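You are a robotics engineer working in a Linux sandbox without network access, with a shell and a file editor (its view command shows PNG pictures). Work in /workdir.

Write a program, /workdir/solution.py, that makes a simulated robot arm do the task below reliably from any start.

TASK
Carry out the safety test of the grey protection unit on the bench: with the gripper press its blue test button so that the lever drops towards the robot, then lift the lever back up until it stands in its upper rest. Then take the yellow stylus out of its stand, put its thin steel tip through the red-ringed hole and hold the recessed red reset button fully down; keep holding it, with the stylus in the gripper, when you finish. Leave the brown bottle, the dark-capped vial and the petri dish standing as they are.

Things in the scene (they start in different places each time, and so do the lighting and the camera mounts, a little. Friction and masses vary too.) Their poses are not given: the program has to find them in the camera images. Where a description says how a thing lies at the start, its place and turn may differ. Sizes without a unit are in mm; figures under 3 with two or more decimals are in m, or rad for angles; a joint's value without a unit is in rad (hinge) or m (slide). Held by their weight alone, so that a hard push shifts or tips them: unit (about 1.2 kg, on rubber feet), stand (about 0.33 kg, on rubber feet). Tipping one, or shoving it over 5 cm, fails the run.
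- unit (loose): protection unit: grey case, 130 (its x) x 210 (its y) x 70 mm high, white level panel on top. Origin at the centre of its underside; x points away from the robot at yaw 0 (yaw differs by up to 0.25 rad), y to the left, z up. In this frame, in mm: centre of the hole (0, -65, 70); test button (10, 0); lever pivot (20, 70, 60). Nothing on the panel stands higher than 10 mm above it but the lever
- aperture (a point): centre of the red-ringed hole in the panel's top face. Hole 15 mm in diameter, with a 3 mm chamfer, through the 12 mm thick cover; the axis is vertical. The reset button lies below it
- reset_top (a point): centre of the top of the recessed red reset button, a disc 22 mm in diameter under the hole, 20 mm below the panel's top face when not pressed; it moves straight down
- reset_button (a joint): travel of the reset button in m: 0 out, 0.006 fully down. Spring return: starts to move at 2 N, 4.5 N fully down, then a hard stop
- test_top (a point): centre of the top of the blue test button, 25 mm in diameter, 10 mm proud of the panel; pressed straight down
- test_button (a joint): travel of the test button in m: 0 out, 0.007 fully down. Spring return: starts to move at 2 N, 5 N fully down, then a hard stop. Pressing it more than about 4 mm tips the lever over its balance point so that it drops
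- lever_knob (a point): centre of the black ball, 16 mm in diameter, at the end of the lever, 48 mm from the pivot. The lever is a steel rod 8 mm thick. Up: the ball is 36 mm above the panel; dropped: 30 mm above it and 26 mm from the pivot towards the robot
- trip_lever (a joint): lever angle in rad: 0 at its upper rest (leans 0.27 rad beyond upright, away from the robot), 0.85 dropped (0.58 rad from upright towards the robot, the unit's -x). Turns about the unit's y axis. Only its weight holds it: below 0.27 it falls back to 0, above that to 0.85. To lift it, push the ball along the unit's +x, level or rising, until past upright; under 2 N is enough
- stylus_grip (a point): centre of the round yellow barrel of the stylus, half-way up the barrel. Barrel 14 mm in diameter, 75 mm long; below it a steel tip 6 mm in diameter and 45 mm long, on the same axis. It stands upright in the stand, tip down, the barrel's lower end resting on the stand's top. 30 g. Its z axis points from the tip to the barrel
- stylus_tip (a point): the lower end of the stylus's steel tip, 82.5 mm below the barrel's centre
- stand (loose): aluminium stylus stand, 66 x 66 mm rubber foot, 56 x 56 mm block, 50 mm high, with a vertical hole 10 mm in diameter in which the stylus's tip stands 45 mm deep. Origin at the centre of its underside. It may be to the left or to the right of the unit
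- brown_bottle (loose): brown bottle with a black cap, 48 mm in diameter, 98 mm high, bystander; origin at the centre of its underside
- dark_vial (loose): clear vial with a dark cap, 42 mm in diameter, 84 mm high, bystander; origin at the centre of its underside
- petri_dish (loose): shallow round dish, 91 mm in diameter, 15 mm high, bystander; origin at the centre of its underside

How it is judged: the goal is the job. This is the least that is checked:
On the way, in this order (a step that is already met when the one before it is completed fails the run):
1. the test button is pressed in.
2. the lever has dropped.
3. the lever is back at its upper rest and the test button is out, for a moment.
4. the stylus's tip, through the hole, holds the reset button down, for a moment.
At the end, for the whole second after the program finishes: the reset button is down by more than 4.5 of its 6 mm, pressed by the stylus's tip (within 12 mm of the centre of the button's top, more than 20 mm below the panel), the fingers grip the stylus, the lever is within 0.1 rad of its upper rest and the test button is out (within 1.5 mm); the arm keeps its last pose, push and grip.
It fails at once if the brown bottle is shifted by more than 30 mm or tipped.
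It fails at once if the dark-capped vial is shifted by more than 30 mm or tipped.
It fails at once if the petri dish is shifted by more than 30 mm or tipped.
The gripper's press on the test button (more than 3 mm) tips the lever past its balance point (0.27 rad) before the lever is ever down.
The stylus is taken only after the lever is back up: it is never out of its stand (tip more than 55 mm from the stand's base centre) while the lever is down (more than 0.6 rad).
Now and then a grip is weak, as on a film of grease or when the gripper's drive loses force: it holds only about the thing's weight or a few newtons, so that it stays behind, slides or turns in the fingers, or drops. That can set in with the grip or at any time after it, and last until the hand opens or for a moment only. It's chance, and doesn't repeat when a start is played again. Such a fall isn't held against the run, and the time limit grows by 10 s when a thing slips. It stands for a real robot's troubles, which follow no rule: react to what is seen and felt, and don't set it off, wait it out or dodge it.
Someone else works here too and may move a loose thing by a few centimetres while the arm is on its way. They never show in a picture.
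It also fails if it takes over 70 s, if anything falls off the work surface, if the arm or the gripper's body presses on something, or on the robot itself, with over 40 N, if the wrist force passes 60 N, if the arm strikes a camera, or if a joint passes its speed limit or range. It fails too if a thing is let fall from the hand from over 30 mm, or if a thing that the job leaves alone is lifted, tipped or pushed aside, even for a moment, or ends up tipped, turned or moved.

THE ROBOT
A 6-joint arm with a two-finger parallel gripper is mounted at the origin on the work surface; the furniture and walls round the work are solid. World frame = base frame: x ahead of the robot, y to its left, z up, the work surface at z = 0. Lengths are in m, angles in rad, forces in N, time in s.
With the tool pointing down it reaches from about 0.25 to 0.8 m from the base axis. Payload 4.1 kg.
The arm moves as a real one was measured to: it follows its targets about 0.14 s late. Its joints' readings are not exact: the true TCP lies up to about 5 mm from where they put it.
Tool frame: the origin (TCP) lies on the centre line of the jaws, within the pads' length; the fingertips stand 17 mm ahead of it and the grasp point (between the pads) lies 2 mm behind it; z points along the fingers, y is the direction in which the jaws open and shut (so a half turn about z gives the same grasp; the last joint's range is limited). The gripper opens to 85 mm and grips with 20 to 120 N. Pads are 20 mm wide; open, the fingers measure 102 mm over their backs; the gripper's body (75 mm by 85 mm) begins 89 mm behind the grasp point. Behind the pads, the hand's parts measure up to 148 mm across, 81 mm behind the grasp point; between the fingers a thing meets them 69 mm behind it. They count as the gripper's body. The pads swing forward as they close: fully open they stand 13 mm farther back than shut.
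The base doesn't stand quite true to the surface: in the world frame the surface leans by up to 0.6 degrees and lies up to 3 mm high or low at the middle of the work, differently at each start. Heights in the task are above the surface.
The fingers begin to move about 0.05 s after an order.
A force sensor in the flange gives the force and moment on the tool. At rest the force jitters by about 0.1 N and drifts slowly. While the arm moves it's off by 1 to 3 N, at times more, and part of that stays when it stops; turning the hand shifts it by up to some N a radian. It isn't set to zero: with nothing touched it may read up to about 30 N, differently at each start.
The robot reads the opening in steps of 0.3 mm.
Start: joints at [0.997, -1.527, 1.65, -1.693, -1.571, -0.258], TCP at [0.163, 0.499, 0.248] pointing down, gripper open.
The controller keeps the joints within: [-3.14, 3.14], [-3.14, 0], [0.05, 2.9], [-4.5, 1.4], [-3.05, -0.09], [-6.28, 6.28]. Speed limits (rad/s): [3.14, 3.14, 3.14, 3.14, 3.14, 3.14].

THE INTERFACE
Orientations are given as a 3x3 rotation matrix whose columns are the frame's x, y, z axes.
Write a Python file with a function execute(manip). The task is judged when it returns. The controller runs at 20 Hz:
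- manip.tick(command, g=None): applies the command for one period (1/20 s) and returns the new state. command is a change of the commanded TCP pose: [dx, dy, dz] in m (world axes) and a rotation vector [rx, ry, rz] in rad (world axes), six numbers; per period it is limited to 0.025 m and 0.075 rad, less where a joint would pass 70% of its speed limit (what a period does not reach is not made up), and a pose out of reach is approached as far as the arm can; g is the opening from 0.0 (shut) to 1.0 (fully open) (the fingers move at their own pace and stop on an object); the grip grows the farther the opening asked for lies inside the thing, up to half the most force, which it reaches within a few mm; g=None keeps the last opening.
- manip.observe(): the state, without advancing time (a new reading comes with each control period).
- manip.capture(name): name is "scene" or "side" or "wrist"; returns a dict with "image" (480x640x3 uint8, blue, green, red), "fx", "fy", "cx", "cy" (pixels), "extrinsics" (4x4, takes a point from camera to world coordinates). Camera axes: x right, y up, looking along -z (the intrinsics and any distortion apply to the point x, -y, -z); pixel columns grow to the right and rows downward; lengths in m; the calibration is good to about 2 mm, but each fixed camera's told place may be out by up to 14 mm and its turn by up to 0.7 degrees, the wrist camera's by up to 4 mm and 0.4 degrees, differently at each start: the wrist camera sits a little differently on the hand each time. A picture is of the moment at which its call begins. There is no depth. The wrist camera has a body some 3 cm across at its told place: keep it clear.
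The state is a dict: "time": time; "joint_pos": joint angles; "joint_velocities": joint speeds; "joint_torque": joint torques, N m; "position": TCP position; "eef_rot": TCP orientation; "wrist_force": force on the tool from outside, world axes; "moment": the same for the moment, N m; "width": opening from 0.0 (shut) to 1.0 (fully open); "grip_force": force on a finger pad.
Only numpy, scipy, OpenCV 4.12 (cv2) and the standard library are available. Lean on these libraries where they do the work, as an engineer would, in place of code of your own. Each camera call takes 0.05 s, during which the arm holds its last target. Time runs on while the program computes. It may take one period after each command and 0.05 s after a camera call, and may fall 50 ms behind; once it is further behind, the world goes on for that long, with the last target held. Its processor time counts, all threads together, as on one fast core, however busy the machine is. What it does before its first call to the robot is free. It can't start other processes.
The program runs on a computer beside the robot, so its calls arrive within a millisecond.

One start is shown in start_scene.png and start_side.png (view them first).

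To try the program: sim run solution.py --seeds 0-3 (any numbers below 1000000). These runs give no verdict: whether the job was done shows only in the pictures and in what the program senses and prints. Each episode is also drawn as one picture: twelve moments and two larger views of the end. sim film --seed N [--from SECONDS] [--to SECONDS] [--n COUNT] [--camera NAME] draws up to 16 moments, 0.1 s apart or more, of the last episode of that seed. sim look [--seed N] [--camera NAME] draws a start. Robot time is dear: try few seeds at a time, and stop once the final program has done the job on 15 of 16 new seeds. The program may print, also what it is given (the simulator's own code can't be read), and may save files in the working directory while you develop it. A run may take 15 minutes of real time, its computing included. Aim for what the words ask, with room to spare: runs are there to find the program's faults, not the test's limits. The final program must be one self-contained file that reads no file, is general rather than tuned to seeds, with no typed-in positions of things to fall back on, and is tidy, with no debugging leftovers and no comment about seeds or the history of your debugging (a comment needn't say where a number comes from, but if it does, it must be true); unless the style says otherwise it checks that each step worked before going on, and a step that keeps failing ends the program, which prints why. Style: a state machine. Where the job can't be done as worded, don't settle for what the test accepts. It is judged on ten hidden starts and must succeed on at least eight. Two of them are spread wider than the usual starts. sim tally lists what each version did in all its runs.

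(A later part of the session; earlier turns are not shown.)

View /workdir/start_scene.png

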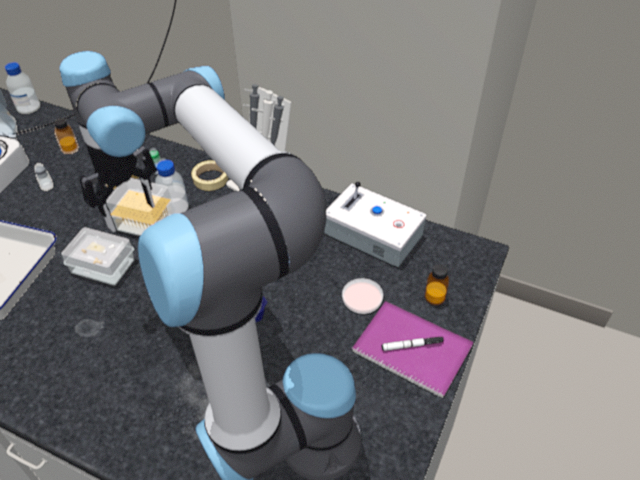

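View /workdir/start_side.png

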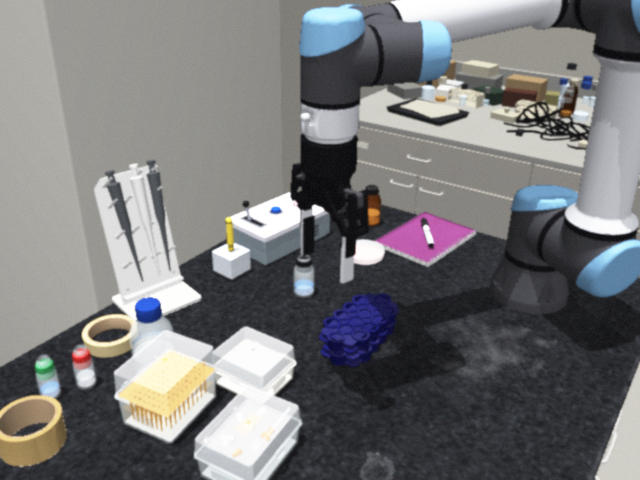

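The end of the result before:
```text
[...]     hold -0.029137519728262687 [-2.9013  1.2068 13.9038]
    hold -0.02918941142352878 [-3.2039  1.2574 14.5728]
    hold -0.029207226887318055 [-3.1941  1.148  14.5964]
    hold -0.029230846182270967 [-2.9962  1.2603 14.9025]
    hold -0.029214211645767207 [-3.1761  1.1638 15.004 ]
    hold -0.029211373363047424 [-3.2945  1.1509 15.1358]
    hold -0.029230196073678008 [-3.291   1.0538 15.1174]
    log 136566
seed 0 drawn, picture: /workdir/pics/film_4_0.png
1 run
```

```bash
cd /workdir; python3 sheet.py d/s_136566.pkl 2,3,5,6,7,8,9,10,11,13,14,15; cp m.png m1.png
cat > crop.py <<'E'
import sys,pickle,cv2,numpy as np
sh=pickle.load(open(sys.argv[1],'rb')); sh=[sh[int(i)] for i in sys.argv[2].split(',')]
ims=[cv2.putText(cv2.resize(c['image'][200:400,280:440],None,fx=3,fy=3,interpolation=cv2.INTER_CUBIC),f"{c['st']['time']:.1f}",(5,20),0,.6,(0,255,0),2) for i,c in enumerate(sh)]
n=4
while len(ims)%n: ims.append(ims[0]*0)
cv2.imwrite('m.png',np.vstack([np.hstack(ims[i:i+n]) for i in range(0,len(ims),n)]))
E
python3 crop.py d/s_136566.pkl 13,14,15,16,19,22,23,24
```

View /workdir/m1.png

View /workdir/m.png

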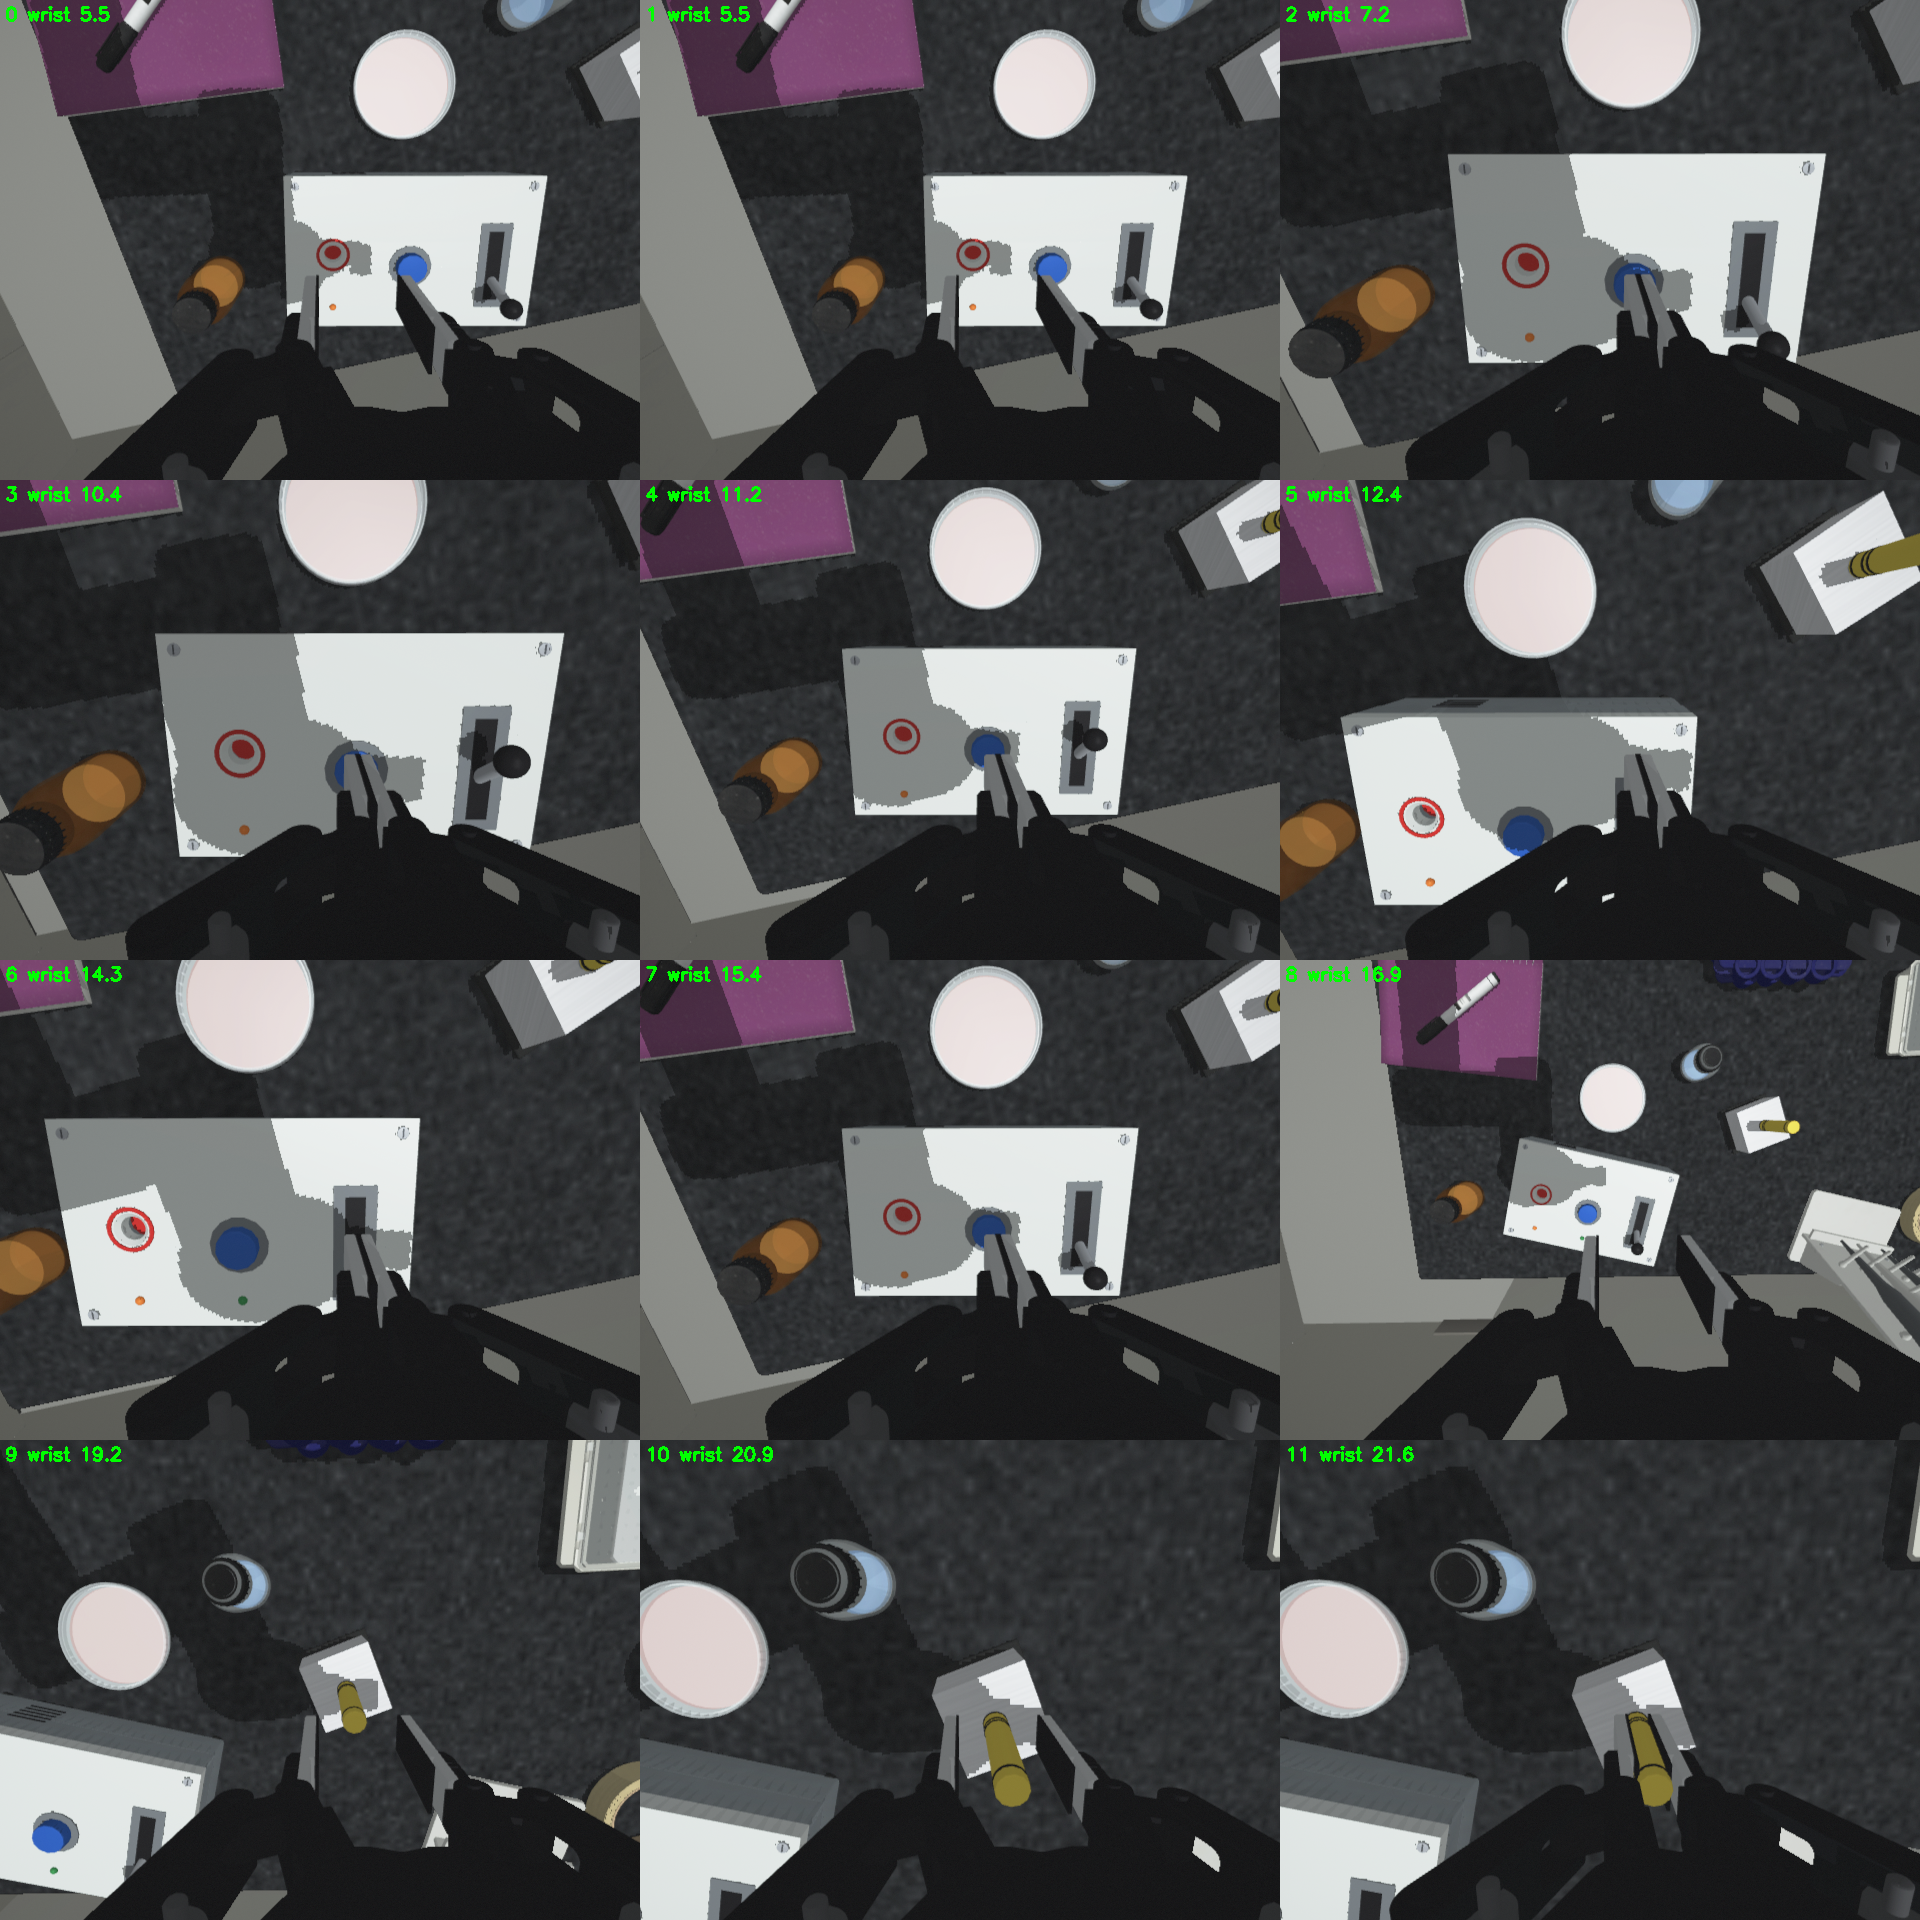

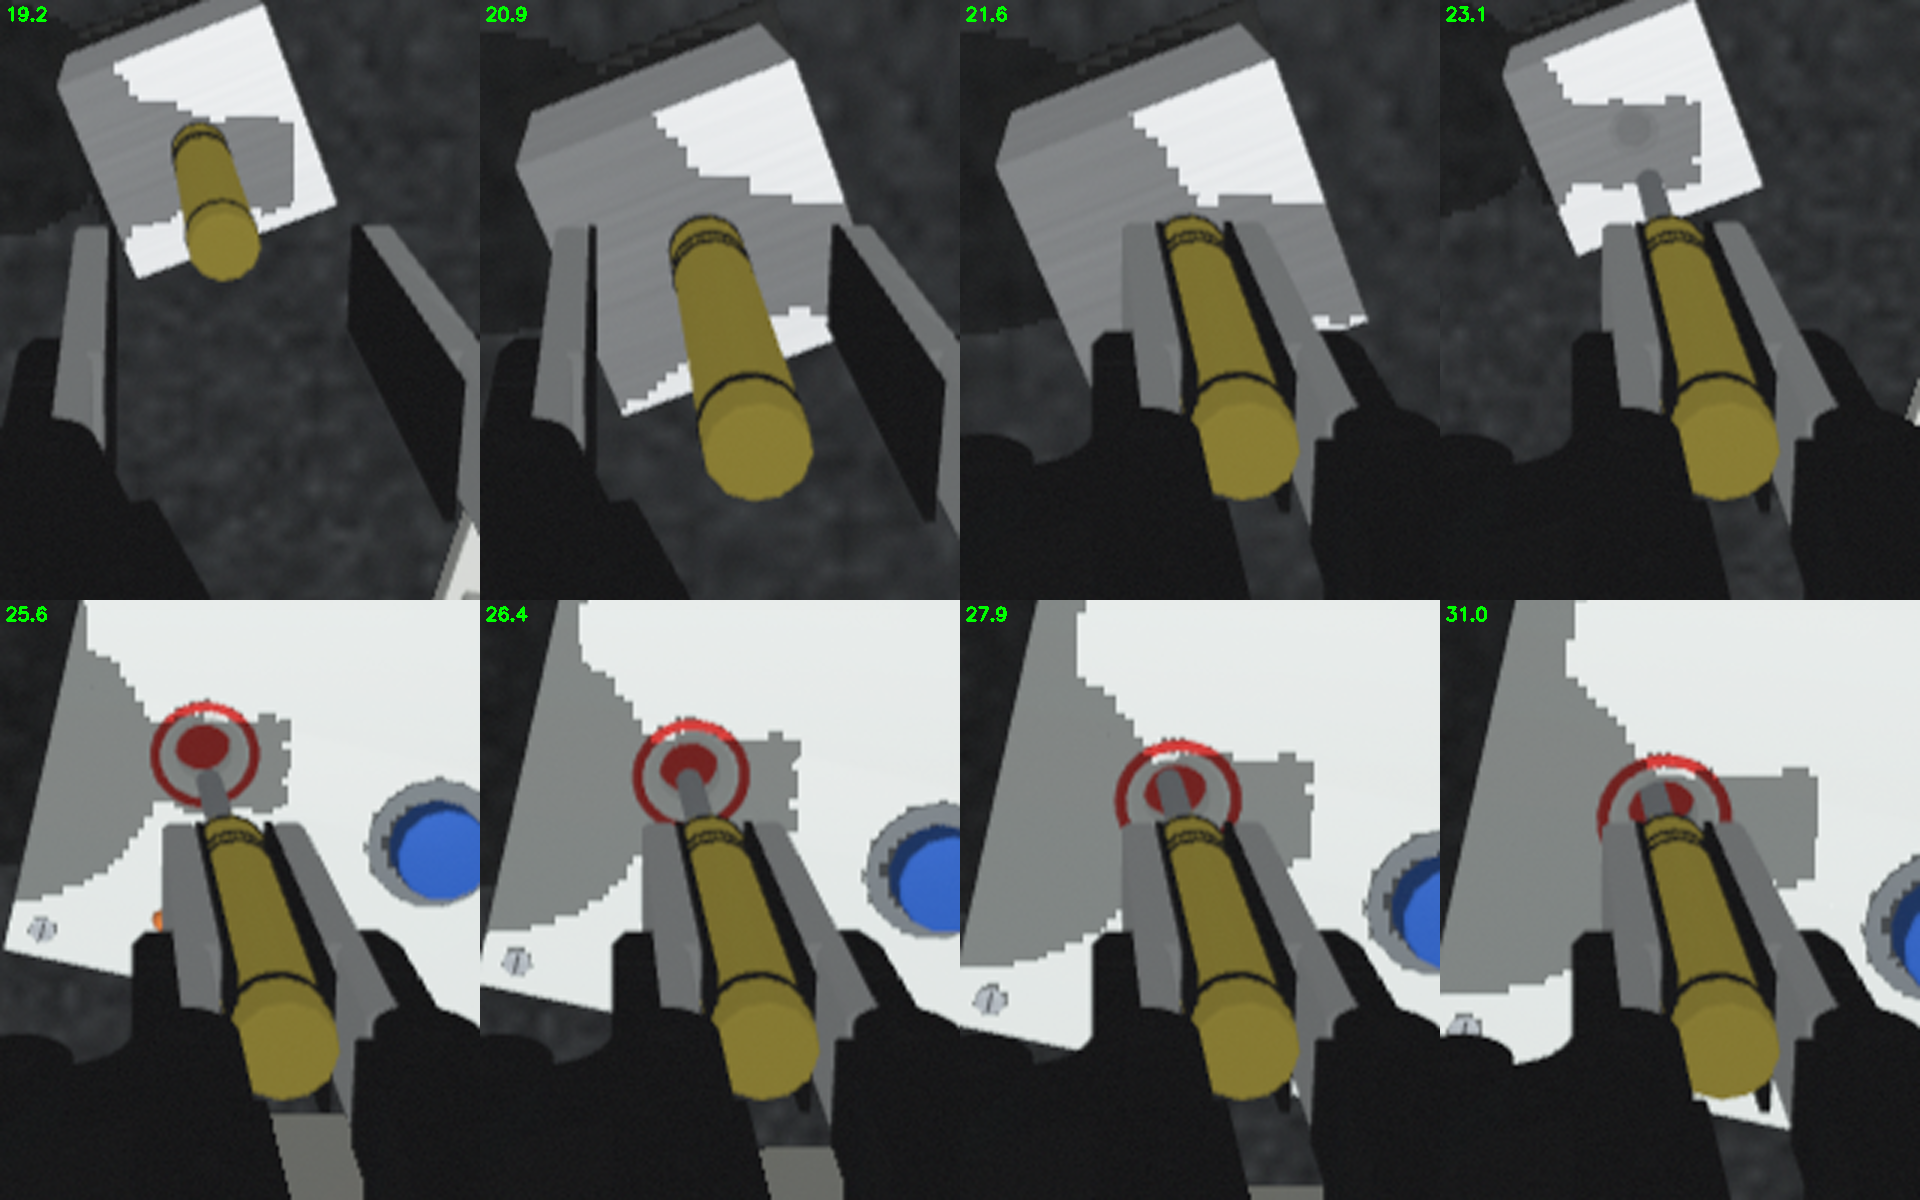

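```bash
cd /workdir; cat > solution.py <<'E'
"""Safety test of the protection unit: test button, lever, then the reset button with the stylus.

A state machine (class Job). All things are found with the wrist camera, whose mount is
calibrated on the unit's own markings. The camera is kept on the robot's side of the hand,
away from the wall. Lengths are in m, angles in rad, forces in N.
"""
from collections import Counter

import cv2
import numpy as np
from scipy.optimize import least_squares
from scipy.spatial.transform import Rotation

UP = np.array([0.0, 0.0, 1.0])
PERIOD = 0.05
ATTEMPTS = 4

# The hand.
FINGERTIP = 0.017
SHUT, AJAR = 0.0, 0.45
SURVEY_POINTS = [(0.46, 0.12, 0.36), (0.46, -0.03, 0.36), (0.44, 0.24, 0.38), (0.52, 0.10, 0.42)]

# The unit, in its own frame. Its pose is (x, y, z, yaw).
HOLE = np.array([0.0, -0.065, 0.070])
TEST_TOP = np.array([0.010, 0.0, 0.080])
TEST_TRAVEL = 0.007
RESET_DEPTH, RESET_TRAVEL = 0.020, 0.006
PIVOT = np.array([0.020, 0.070, 0.060])
BALL_RADIUS = 0.008
BALL_UP = PIVOT + 0.048 * np.array([np.sin(0.27), 0.0, np.cos(0.27)])
BALL_DOWN = PIVOT + 0.048 * np.array([-np.sin(0.58), 0.0, np.cos(0.58)])
UNIT_VIEWPOINTS = [(0.005, -0.042, 0.19), (0.015, -0.030, 0.26), (0.0, -0.075, 0.26)]
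# Coloured marks on the panel: test button, ring round the hole, two lamps.
MARK_RADII = {"blue": 0.013, "red": 0.014, "green": 0.003, "orange": 0.003}
MARKS = np.array([(0.010, 0.0, 0.076), HOLE, (0.0468, 0.0, 0.071), (0.0468, -0.065, 0.071)])
HUES = {"blue": (100, 120), "red": (172, 5), "green": (50, 85), "orange": (6, 19), "yellow": (20, 33)}

# The stylus. Its pose is the barrel's centre and the direction from there to the tip.
BARREL_RADIUS, BARREL_HALF, TIP_DISTANCE = 0.007, 0.0375, 0.0825
STANDING_HEIGHT = 0.0875
GRIP_BELOW_CENTRE = 0.008
CARRY_HEIGHT = 0.120

ANGLES = np.linspace(0, 2 * np.pi, 24, endpoint=False)
CIRCLE = np.c_[np.cos(ANGLES), np.sin(ANGLES)]


class Failure(Exception):
    """The job can't go on."""


# ---------------------------------------------------------------- geometry

def normalised(vector):
    return vector / np.linalg.norm(vector)


def rotation(rotvec):
    return Rotation.from_rotvec(rotvec).as_matrix()


def hand_rotation(yaw, lean):
    """Fingers down with the camera towards `yaw`, then leant over to the camera's side."""
    return rotation(yaw * UP) @ np.diag([1.0, -1.0, -1.0]) @ rotation([0.0, -lean, 0.0])


def on_unit(unit, points):
    return np.asarray(points) @ rotation(unit[3] * UP).T + unit[:3]


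def barrel_rims(centre, axis):
    across = normalised(np.cross(axis, np.eye(3)[np.argmin(np.abs(axis))]))
    rim = centre + BARREL_RADIUS * CIRCLE @ np.array([across, np.cross(axis, across)])
    return np.r_[rim + BARREL_HALF * axis, rim - BARREL_HALF * axis]


# ---------------------------------------------------------------- vision

class View:
    """A wrist picture. `mount` corrects the camera's told pose (shift, rotation vector)."""

    def __init__(self, shot, mount):
        self.hsv = cv2.cvtColor(shot["image"], cv2.COLOR_BGR2HSV)
        self.focal = np.array([shot["fx"], -shot["fy"]])
        self.centre = np.array([shot["cx"], shot["cy"]])
        self.told = np.array(shot["extrinsics"])
        self.remount(mount)

    def remount(self, mount):
        self.rot = self.told[:3, :3] @ rotation(mount[3:])
        self.pos = self.told[:3, 3] + self.told[:3, :3] @ mount[:3]

    def project(self, points):
        local = (points - self.pos) @ self.rot
        return self.centre + self.focal * local[..., :2] / -local[..., 2:]

    def at_height(self, pixels, z):
        rays = (pixels - self.centre) / self.focal @ self.rot[:, :2].T - self.rot[:, 2]
        return self.pos + rays * (z - self.pos[2]) / rays[..., 2:]

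    def brightness(self, points):
        pixels = self.project(points).astype(np.float32).reshape(1, -1, 2)
        return cv2.remap(self.hsv, pixels, None, cv2.INTER_LINEAR)[0, :, 2].astype(float)

    def hulls(self, colour, bridge=1):
        """Convex outlines of the patches of a colour, with gaps under `bridge` pixels closed."""
        low, high = HUES[colour]
        bands = [(low, high)] if low < high else [(low, 180), (0, high)]
        mask = sum(cv2.inRange(self.hsv, (a, 86, 40), (b, 255, 255)) for a, b in bands)
        mask = cv2.morphologyEx(mask, cv2.MORPH_CLOSE, np.ones((bridge, bridge), np.uint8))
        contours = cv2.findContours(mask, cv2.RETR_EXTERNAL, cv2.CHAIN_APPROX_SIMPLE)[0]
        hulls = [cv2.convexHull(contour)[:, 0] for contour in contours]
        return [hull for hull in hulls if cv2.contourArea(hull) >= 3]

    def discs(self, colour, z):
        """Centres of the patches that would have the size of a panel mark at height z."""
        centres = []
        for hull in self.hulls(colour):
            flat = cv2.moments((1000 * self.at_height(hull, z)[:, :2]).astype(np.float32))
            radius = np.sqrt(flat["m00"] / np.pi) / 1000
            if abs(radius + 0.0004 - MARK_RADII[colour]) < 0.0022:
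                centres.append(np.r_[np.array([flat["m10"], flat["m01"]]) / flat["m00"] / 1000, z])
        return centres

    def barrel_outlines(self):
        """Yellow patches, largest first, each as its extent in the directions of CIRCLE."""
        hulls = sorted(self.hulls("yellow", bridge=5), key=cv2.contourArea, reverse=True)
        return [(hull @ CIRCLE.T).max(axis=0) + 0.4 for hull in hulls[:4] if cv2.contourArea(hull) > 60]


def outline_middle(outline):
    return 2 * outline @ CIRCLE / len(CIRCLE)


def outline_errors(view, outline, centre, axis):
    return (view.project(barrel_rims(centre, axis)) @ CIRCLE.T).max(axis=0) - outline


def find_marks(view, ground):
    """Rough pose of the unit and the pixels of its marks (NaN if hidden); None under three marks."""
    discs = [view.discs(colour, mark[2] + ground) for colour, mark in zip(MARK_RADII, MARKS)]
    best, best_count = None, 2
    for i, j in ((0, 1), (0, 3), (1, 2)):
        span = complex(*(MARKS[j] - MARKS[i])[:2])
        for a in discs[i]:
            for b in discs[j]:
                seen = complex(*(b - a)[:2])
                if abs(abs(seen) - abs(span)) > 0.005:
                    continue
                yaw = np.angle(seen / span)
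                unit = np.r_[a - rotation(yaw * UP) @ MARKS[i], yaw]
                pixels = np.full((len(MARKS), 2), np.nan)
                for k, expected in enumerate(on_unit(unit, MARKS)):
                    for point in discs[k]:
                        if np.linalg.norm(point - expected) < 0.005:
                            pixels[k] = view.project(point)
                count = np.isfinite(pixels[:, 0]).sum()
                if count > best_count:
                    best, best_count = (unit, pixels), count
    return best


def mark_errors(view, pixels, unit):
    return np.nan_to_num(view.project(on_unit(unit, MARKS)) - pixels).ravel()


def fit_unit(view, ground):
    """Pose of the unit, standing at the known height `ground`, or None."""
    found = find_marks(view, ground)
    if found is None:
        return None
    rough, pixels = found
    fit = least_squares(lambda x: mark_errors(view, pixels, np.insert(x, 2, ground)),
                        np.delete(rough, 2), loss="soft_l1", f_scale=0.5, x_scale=(1, 1, 20))
    return np.insert(fit.x, 2, ground)


def fit_mount(sightings, unit):
    """Camera mount and unit pose that agree with all (view, pixels), and the worst error in pixels."""
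    prior_weights = np.repeat([0.2 / 0.003, 0.2 / 0.005], 3)

    def errors(x):
        for view, _ in sightings:
            view.remount(x[:6])
        return np.concatenate([prior_weights * x[:6]] + [mark_errors(*s, x[6:]) for s in sightings])

    fit = least_squares(errors, np.r_[np.zeros(6), unit], method="lm")
    return fit.x[:6], fit.x[6:], np.abs(fit.fun[6:]).max()


def lever_position(view, unit):
    """'up' or 'down', by where the black ball is seen, or None."""
    disc = np.c_[np.r_[CIRCLE, CIRCLE / 2] * 0.7 * BALL_RADIUS, np.zeros(2 * len(CIRCLE))]
    up, down = (view.brightness(on_unit(unit, ball + disc)).mean() for ball in (BALL_UP, BALL_DOWN))
    print('lever', up, down) #DEV
    if min(up, down) > 0.65 * max(up, down):
        return None
    return "up" if up < down else "down"


def fit_standing(view, height):
    """Centre of the barrel if it is seen upright at about this height, or None."""
    for outline in view.barrel_outlines():
        fit = least_squares(lambda x: np.r_[outline_errors(view, outline, x, -UP), (x[2] - height) / 0.004],
                            view.at_height(outline_middle(outline), height), loss="soft_l1", max_nfev=20)
        print('standing', fit.x, np.abs(fit.fun).max(), np.abs(fit.fun).mean()) #DEV
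        if np.abs(fit.fun).mean() < 1.0 and abs(fit.x[2] - height) < 0.012:
            return fit.x
    return None


def held_pose(held):
    """Centre and axis in the tool frame of a stylus held at (x, y, z, turn about the jaws' axis)."""
    return held[:3], np.array([np.sin(held[3]), 0.0, np.cos(held[3])])


def fit_held(view, position, rot, expected):
    """How the stylus lies between the fingers, or None if it isn't there."""
    weights = 1 / np.array([0.003, 0.0005, 0.02, 0.08])

    def errors(held, outline):
        centre, axis = held_pose(held)
        return np.r_[outline_errors(view, outline, position + rot @ centre, rot @ axis),
                     weights * (held - expected)]

    for outline in view.barrel_outlines()[:2]:
        fit = least_squares(errors, expected, args=(outline,), loss="soft_l1", x_scale=1 / weights, max_nfev=25)
        print('held', fit.x, np.abs(fit.fun).max(), np.abs(fit.fun).mean()) #DEV
        if np.abs(fit.fun[:len(CIRCLE)]).mean() < 2.0 and np.linalg.norm(fit.x[:3]) < 0.065:
            return fit.x
    return None


# ---------------------------------------------------------------- motion

class Arm:
    """Keeps the commanded pose of the hand (position, yaw, lean) and moves it smoothly."""

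    def __init__(self, manip):
        self.manip = manip
        self.state = manip.observe()
        self.target = np.array(self.state["position"])
        self.rot = np.array(self.state["eef_rot"])
        self.yaw, self.lean = np.arctan2(self.rot[1, 0], self.rot[0, 0]), 0.0

    @property
    def position(self):
        return np.array(self.state["position"])

    @property
    def force(self):
        return np.array(self.state["wrist_force"])

    def step(self, target, opening=None):
        rot = hand_rotation(self.yaw, self.lean)
        turn = Rotation.from_matrix(rot @ self.rot.T).as_rotvec()
        self.state = self.manip.tick(np.r_[target - self.target, turn], opening)
        self.target, self.rot = np.array(target), rot

    def wait(self, periods, opening=None):
        """Holds the pose and returns the mean force meanwhile."""
        forces = []
        for _ in range(periods):
            self.step(self.target, opening)
            forces.append(self.force)
        return np.mean(forces, axis=0)

    def settle(self):
        for _ in range(12):
            self.wait(1)
            if np.abs(self.state["joint_velocities"]).max() < 0.006:
                break

    def move(self, goal, yaw=None, lean=None, opening=None, speed=0.4, via=None, limit=None, settle=True):
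        """Moves to `goal`, curving towards `via`. Stops and returns False at a force over `limit`."""
        start, goal, before = self.target, np.asarray(goal, float), self.force
        via = (start + goal) / 2 if via is None else via
        angles = np.array([self.yaw, self.lean])
        turn = np.array([self.yaw if yaw is None else yaw, self.lean if lean is None else lean]) - angles
        length = 2 * max(np.linalg.norm(via - start), np.linalg.norm(goal - via))
        duration = np.pi / 2 * max(length / speed, np.hypot(turn[0] / 1.4, turn[1] / 1.0))
        periods = int(np.ceil(max(duration, 1.6 * np.sqrt(length)) / PERIOD)) + 1
        for s in (1 - np.cos(np.linspace(0, np.pi, periods + 1)[1:])) / 2:
            self.yaw, self.lean = angles + s * turn
            self.step((1 - s) ** 2 * start + 2 * s * (1 - s) * via + s ** 2 * goal, opening)
            if limit is not None and np.linalg.norm(self.force - before) > limit:
                self.halt()
                return False
        if settle:
            self.settle()
        return True

    def halt(self):
        """Takes back the part of the command that the lagging arm has not yet followed."""
        self.step(self.position)

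    def rise(self, z, **options):
        self.move(np.r_[self.target[:2], max(z, self.target[2])], **options)

    def press(self, lowest, stop_force, hold_force):
        """Creeps down to a hard stop and leans on it, giving way sideways.

        Returns the height of the stop and the unloaded force reading, or None at the height `lowest`.
        """
        unloaded = self.wait(3)
        while (self.force - unloaded)[2] < stop_force:
            if self.target[2] < lowest:
                return None
            self.step(self.target + self.give_way(self.force - unloaded) - 0.0004 * UP)
        stop = self.position[2]
        self.step(np.r_[self.target[:2], stop - 0.0004])
        self.wait(3)
        for _ in range(8):
            lacking = hold_force - (self.force - unloaded)[2]
            self.step(self.target - np.clip(lacking * 1.5e-5, -0.0002, 0.0002) * UP)
        return stop, unloaded

    @staticmethod
    def give_way(load):
        sideways = np.linalg.norm(load[:2])
        return np.r_[load[:2], 0.0] * np.clip((sideways - 3.0) * 2e-4, 0.0, 0.0005) / max(sideways, 3.0)


# ---------------------------------------------------------------- the job

class Job:
    """Each state does one step, checks it and returns the next state (None when finished)."""

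    def __init__(self, manip):
        self.manip = manip
        self.arm = Arm(manip)
        self.mount = np.zeros(6)
        self.unit = None      # pose of the unit
        self.standing = None  # centre of the barrel in the stand
        self.held = None      # stylus in the fingers, see held_pose
        self.visits = Counter()
        self.trouble = "no reason noted"

    def run(self):
        state = self.find_unit
        while state is not None:
            name = state.__name__
            self.visits[name] += 1
            if self.visits[name] > ATTEMPTS:
                raise Failure(f"{name} keeps failing: {self.trouble}")
            print(f"{self.arm.state['time']:5.1f} s  {name}")
            state = state()

    def setback(self, trouble, state):
        self.trouble = trouble
        print(f"         {trouble}")
        return state

    # ---- sensing

    def look(self):
        return View(self.manip.capture("wrist"), self.mount)

    def sight_unit(self):
        """Updates the unit's pose from above it and returns where the lever is."""
        for viewpoint in UNIT_VIEWPOINTS:
            self.arm.move(on_unit(self.unit, viewpoint), self.unit[3] + np.pi, 0.0)
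            view = self.look()
            unit = fit_unit(view, self.unit[2])
            if unit is not None:
                self.unit = unit
                lever = lever_position(view, unit)
                if lever is not None:
                    return lever
        raise Failure("can't make out the unit and its lever")

    def ring_offset(self):
        """From where the hole should be to where its ring is seen now, or None if it isn't near."""
        hole = on_unit(self.unit, HOLE)
        offsets = [ring - hole for ring in self.look().discs("red", hole[2])]
        print('ring', offsets) #DEV
        return next((offset for offset in offsets if np.linalg.norm(offset) < 0.006), None)

    def sight_held(self):
        """Updates the stylus's place in the fingers; returns how far its tip has slipped (inf if gone)."""
        view = self.look()
        state = self.manip.observe()
        if state["width"] < 0.06:
            return np.inf
        held = fit_held(view, np.array(state["position"]), np.array(state["eef_rot"]), self.held)
        if held is None:
            return np.inf
        before, self.held = self.tip_offset(), held
        return np.linalg.norm(self.tip_offset() - before)

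    def tip_offset(self):
        """From the TCP to the stylus's tip, in the tool frame."""
        centre, axis = held_pose(self.held)
        return centre + TIP_DISTANCE * axis

    def move_tip(self, point, yaw=None, **options):
        """Brings the stylus's tip to a point, with the stylus upright."""
        yaw = self.arm.yaw if yaw is None else yaw
        lean = self.held[3] if abs(self.held[3]) > 0.06 else 0.0
        return self.arm.move(point - hand_rotation(yaw, lean) @ self.tip_offset(), yaw, lean, **options)

    # ---- states: the unit

    def find_unit(self):
        self.arm.move(SURVEY_POINTS[self.visits["find_unit"] - 1], np.pi / 2, opening=SHUT, speed=0.45)
        found = find_marks(self.look(), 0.0)
        if found is None:
            return self.setback("the unit is not in sight", self.find_unit)
        self.unit = found[0]
        return self.calibrate_camera

    def calibrate_camera(self):
        """Sees the panel with the hand turned two ways, which shows how the camera really sits."""
        sightings = []
        for viewpoint, turn in (((-0.03, -0.10, 0.22), np.pi / 2), (UNIT_VIEWPOINTS[0], np.pi),
                                ((0.015, 0.035, 0.17), np.pi)):
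            self.arm.move(on_unit(self.unit, viewpoint), self.unit[3] + turn)
            view = self.look()
            found = find_marks(view, 0.0)
            if found is None:
                return self.setback("lost sight of the unit", self.find_unit)
            self.unit = found[0]
            sightings.append((view, found[1]))
        mount, unit, error = fit_mount(sightings, self.unit)
        print('mount', mount, unit, error, [np.isfinite(s[1][:,0]).sum() for s in sightings]) #DEV
        if error > 1.5 or np.linalg.norm(mount[:3]) > 0.009:
            return self.setback("the pictures of the unit disagree", self.calibrate_camera)
        self.mount, self.unit = mount, unit
        return self.press_test_button

    def press_test_button(self):
        touching = on_unit(self.unit, TEST_TOP) + FINGERTIP * UP
        self.arm.move(touching + 0.025 * UP, self.unit[3] + np.pi, settle=False)
        clear = self.arm.move(touching + 0.006 * UP, speed=0.06, limit=8.0)
        pressed = None
        if clear and self.ring_offset() is not None:
            pressed = self.arm.press(touching[2] - TEST_TRAVEL - 0.008, stop_force=8.0, hold_force=9.0)
        self.arm.rise(touching[2] + 0.04, settle=False)
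        if self.sight_unit() != "down" or pressed is None:
            return self.setback("the test button did not drop the lever", self.press_test_button)
        # The button's hard stop tells the true height of the unit, and so of the camera.
        too_low = pressed[0] + TEST_TRAVEL - touching[2]
        print('too_low', too_low) #DEV
        self.unit[2] += too_low
        self.mount[:3] += too_low * self.look().told[2, :3]
        return self.lift_lever

    def lift_lever(self):
        """Pushes the ball past upright with the edge of the shut fingers."""
        half_pad = 0.010
        height = BALL_DOWN[2] - 0.010 + FINGERTIP
        behind = np.array([BALL_DOWN[0] - BALL_RADIUS - half_pad - 0.010, PIVOT[1], height])
        past_upright = np.array([PIVOT[0] - 0.001 - half_pad, PIVOT[1], height])
        self.arm.move(on_unit(self.unit, behind + 0.035 * UP), self.unit[3] + np.pi)
        if self.ring_offset() is not None and self.arm.move(on_unit(self.unit, behind), speed=0.1, limit=8.0):
            self.arm.move(on_unit(self.unit, past_upright), speed=0.06, limit=8.0)
        self.arm.move(on_unit(self.unit, behind + (0.025, 0.0, 0.045)), settle=False)
        if self.sight_unit() != "up":
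            return self.setback("the lever is still down", self.lift_lever)
        return self.find_stylus

    # ---- states: the stylus

    def find_stylus(self):
        for point in SURVEY_POINTS:
            self.arm.move(point, np.pi, 0.0, opening=AJAR)
            self.standing = fit_standing(self.look(), self.unit[2] + STANDING_HEIGHT)
            if self.standing is not None:
                return self.grip_stylus
        raise Failure("can't see the stylus standing anywhere")

    def grip_stylus(self):
        """Comes down over the barrel, looking again at each stage, and shuts the fingers."""
        yaw = np.pi + np.arctan2(self.standing[1], self.standing[0])
        for height, speed, limit in ((0.085, 0.4, None), (-GRIP_BELOW_CENTRE, 0.15, 8.0)):
            for _ in range(ATTEMPTS):
                clear = self.arm.move(self.standing + height * UP, yaw, 0.0, AJAR, speed, limit=limit)
                seen = fit_standing(self.look(), self.standing[2]) if clear else None
                if seen is None:
                    self.arm.rise(0.2, settle=False)
                    return self.setback("the stylus is not where it was", self.find_stylus)
                shift, self.standing = np.linalg.norm(seen - self.standing), seen
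                if shift < (0.008 if height > 0 else 0.002):
                    break
                if height < 0 and shift > 0.008:
                    self.arm.rise(seen[2] + 0.085, settle=False)
                    return self.setback("the stand was moved", self.grip_stylus)
        self.held = np.r_[(self.standing - self.arm.position) @ self.arm.rot, 0.0]
        self.arm.wait(8, SHUT)
        print('grip', self.held, self.arm.state['width']*85, self.arm.state['grip_force']) #DEV
        if self.sight_held() > 0.008:
            return self.setback("the fingers missed the stylus", self.release_in_stand)
        return self.draw_stylus

    def draw_stylus(self):
        """Lifts the stylus, checking that it comes along while the stand would still catch it."""
        gripped = self.arm.target
        self.arm.move(gripped + 0.022 * UP, speed=0.1)
        if self.sight_held() > 0.003:
            self.arm.move(gripped, speed=0.1)
            return self.setback("the stylus slips in the fingers", self.release_in_stand)
        return self.carry_stylus

    def release_in_stand(self):
        self.arm.wait(8, AJAR)
        self.arm.rise(self.standing[2] + 0.085, settle=False)
        return self.grip_stylus

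    def carry_stylus(self):
        """Takes the stylus to above the hole, passing on the robot's side of the lever."""
        rise = self.unit[2] + CARRY_HEIGHT + (self.arm.rot @ self.tip_offset()) @ -UP
        self.arm.rise(rise, speed=0.2, settle=False)
        goal = on_unit(self.unit, np.r_[HOLE[:2], CARRY_HEIGHT])
        left_of_lever = self.arm.target[1] > on_unit(self.unit, PIVOT)[1]
        via = np.r_[on_unit(self.unit, (-0.06, PIVOT[1], 0.0))[:2], rise] if left_of_lever else None
        self.move_tip(goal, self.unit[3] + np.pi, via=via, speed=0.35)
        return self.aim_at_hole

    def aim_at_hole(self):
        if self.sight_held() == np.inf:
            raise Failure("dropped")
        self.move_tip(on_unit(self.unit, HOLE) + 0.030 * UP)
        offset = self.ring_offset()
        if offset is None:
            self.arm.rise(self.arm.target[2] + 0.03, settle=False)
            self.sight_unit()
            return self.setback("the unit was moved", self.aim_at_hole)
        self.unit[:3] += offset
        return self.press_reset_button

    def press_reset_button(self):
        hole = on_unit(self.unit, HOLE)
        self.move_tip(hole + 0.006 * UP, speed=0.1, settle=False)
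        self.move_tip(hole - (RESET_DEPTH - 0.005) * UP, speed=0.03, limit=7.0)
        bottomed = hole[2] - RESET_DEPTH - RESET_TRAVEL - (self.arm.rot @ self.tip_offset())[2]
        pressed = self.arm.press(bottomed - 0.006, stop_force=7.5, hold_force=9.0)
        slip = self.sight_held()
        print('pressed', pressed and pressed[0] - bottomed, pressed and self.arm.wait(5) - pressed[1], slip) #DEV
        return None


def execute(manip):
    try:
        Job(manip).run()
        print("Done: the stylus holds the reset button down.")
    except Failure as failure:
        print(f"Stopped: {failure}")
E
cat > mk.sh <<'E'
cat solution.py $2 rec.py > dev.py; echo "np.set_printoptions(precision=4,suppress=True,linewidth=200)" >> dev.py; sim run dev.py --seeds $1
E
bash mk.sh 1-3
```

```text
seed 1: ran (24.0 s)
  peaks (forces smoothed over 0.04 s; joint_speed as a share of its limit): {'wrist_N': 19.65, 'joint_speed': 0.39}
  printed:
      0.0 s  find_unit
             the unit is not in sight
      2.1 s  find_unit
      3.2 s  calibrate_camera
    mount [ 0.0034  0.0043  0.001  -0.0062  0.0006 -0.0057] [ 0.4854  0.0799 -0.0021  0.2336] 0.49035872600825314 [np.int64(4), np.int64(4), np.int64(4)]
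      7.4 s  press_test_button
    ring [array([-0.0004, -0.0005,  0.    ])]
    lever 222.66666666666666 69.66666666666667
    too_low -0.00044299750666942916
     12.7 s  lift_lever
    ring [array([ 0.0004, -0.0002,  0.    ])]
    lever 70.20833333333333 193.95833333333334
     17.6 s  find_stylus
    standing [0.5556 0.2723 0.068 ] 4.225836956133666 0.9346299559686784
    standing [0.5568 0.2825 0.0637] 5.307570969079342 0.7203025041950869
    standing [0.3409 0.6156 0.0801] 26.82641719217338 13.74583123958564
    standing [0.5512 0.265  0.0817] 2.1869589594146532 1.0698312739580684
    standing [0.5532 0.2724 0.0665] 4.601135566873225 0.8534541882157682
    Stopped: can't see the stylus standing anywhere
    log 138787
seed 2: ran (36.7 s)
  peaks (forces smoothed over 0.04 s; joint_speed as a share of its limit): {'wrist_N': 16.32, 'joint_speed': 0.39}; upsets: ['unit was moved 19 mm at 4.7 s']
  printed:
      0.0 s  find_unit
      2.1 s  calibrate_camera
    mount [ 0.0126  0.0081  0.002  -0.0021  0.0024 -0.0046] [ 0.5353  0.0879 -0.0039 -0.0366] 0.3710620260578139 [np.int64(4), np.int64(4), np.int64(4)]
             the pictures of the unit disagree
      6.5 s  calibrate_camera
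    mount [ 0.0012  0.0049  0.0012 -0.0045  0.0073 -0.0029] [ 0.5389  0.075  -0.0037 -0.0361] 0.292003662802955 [np.int64(4), np.int64(4), np.int64(4)]
     11.8 s  press_test_button
    ring [array([-0.0003, -0.0001,  0.    ])]
    lever 226.64583333333334 31.645833333333332
    too_low 0.0008096171427501575
     16.9 s  lift_lever
    ring [array([-0.0001, -0.0001,  0.    ])]
    lever 31.958333333333332 203.89583333333334
     21.7 s  find_stylus
    standing [0.5344 0.3416 0.0741] 2.6260947846852916 0.47505359712061845
     23.0 s  grip_stylus
    standing [0.5315 0.3364 0.0764] 0.8494765557229016 0.3100569566118315
    standing [0.5307 0.3357 0.0825] 1.529391780106519 0.34154692993504343
    standing [0.5306 0.3355 0.0829] 0.7992990057369411 0.25460584745533243
    grip [ 0.0003 -0.0001 -0.0084  0.    ] 11.083840749414518 58.395352395707064
    held [ 0.0009  0.0012 -0.0097 -0.009 ] 2.655950392277475 0.5009806842277688
     26.9 s  draw_stylus
    held [ 0.0006  0.0014 -0.0088 -0.0085] 2.441028554497791 0.46425566498609616
     27.7 s  carry_stylus
     30.6 s  aim_at_hole
    held [-0.0002  0.0018 -0.0074 -0.0032] 3.1241828289511204 0.46582113273363185
    ring [array([-0.0001, -0.0001,  0.    ])]
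     31.2 s  press_reset_button
    held [-0.0006  0.0018 -0.0068  0.0033] 2.9510153039531133 0.4567254314709639
    pressed None None 0.0006405801931995666
    Done: the stylus holds the reset button down.
    log 138857
seed 3: ran (43.3 s)
  peaks (forces smoothed over 0.04 s; joint_speed as a share of its limit): {'wrist_N': 16.12, 'joint_speed': 0.39}; upsets: ['unit was moved 25 mm at 2.7 s']
  printed:
      0.0 s  find_unit
      2.1 s  calibrate_camera
    mount [ 0.0007  0.0013  0.0003 -0.0016  0.0004 -0.0075] [ 0.4896  0.2589 -0.0014 -0.0025] 0.20816551851578424 [np.int64(4), np.int64(4), np.int64(4)]
      6.3 s  press_test_button
    ring [array([-0.0002, -0.0002,  0.    ])]
    lever 226.10416666666666 43.104166666666664
    too_low -0.0015775544014765691
     11.8 s  lift_lever
    ring [array([ 0.0002, -0.    ,  0.    ])]
    lever 42.875 203.39583333333334
     16.6 s  find_stylus
    standing [ 0.5785 -0.0481  0.0627] 5.456149679192008 0.8552099847597523
    standing [ 0.5809 -0.0392  0.0577] 6.713464525937825 0.9157766871586429
    standing [ 0.5734 -0.0465  0.0755] 2.2395301489606356 0.833359606728052
     20.5 s  grip_stylus
    standing [ 0.5765 -0.0379  0.0543] 5.303871200948513 1.2491497806683243
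             the stylus is not where it was
     22.9 s  find_stylus
    standing [ 0.5779 -0.0475  0.0642] 5.087070581930475 0.8907341607990367
    standing [ 0.5818 -0.0392  0.0558] 7.179323835897569 0.972557272829037
    standing [ 0.5734 -0.0464  0.0756] 2.237308130665479 0.8333601656907658
     26.9 s  grip_stylus
    standing [ 0.5759 -0.0381  0.0559] 4.910857676197509 1.216068166725961
             the stylus is not where it was
     29.3 s  find_stylus
    standing [ 0.5778 -0.0475  0.0644] 5.036627446546174 0.8782763151004228
    standing [ 0.5825 -0.0394  0.0541] 7.607502392592823 0.9181559378861996
    standing [ 0.5734 -0.0465  0.0755] 2.240282251936749 0.8333996803350625
     33.3 s  grip_stylus
    standing [ 0.5765 -0.0379  0.0543] 5.304785155676598 1.2491850127490052
             the stylus is not where it was
     35.6 s  find_stylus
    standing [ 0.5778 -0.0475  0.0644] 5.037081728226967 0.878294058418254
    standing [ 0.5825 -0.0394  0.0541] 7.607950922873988 0.9181742739473093
    standing [ 0.3658  0.6898 -0.0259] 27.597887827657576 7.967917570547879
    standing [ 0.5734 -0.0465  0.0755] 2.2406644657763133 0.8334211555519175
     39.6 s  grip_stylus
    standing [ 0.5765 -0.0379  0.0543] 5.305240254567078 1.2492042560390595
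             the stylus is not where it was
    Stopped: find_stylus keeps failing: the stylus is not where it was
    log 138906
seed 1 drawn, picture: /workdir/pics/film_7_1.png
seed 2 drawn, picture: /workdir/pics/film_7_2.png
seed 3 drawn, picture: /workdir/pics/film_7_3.png
3 run
```

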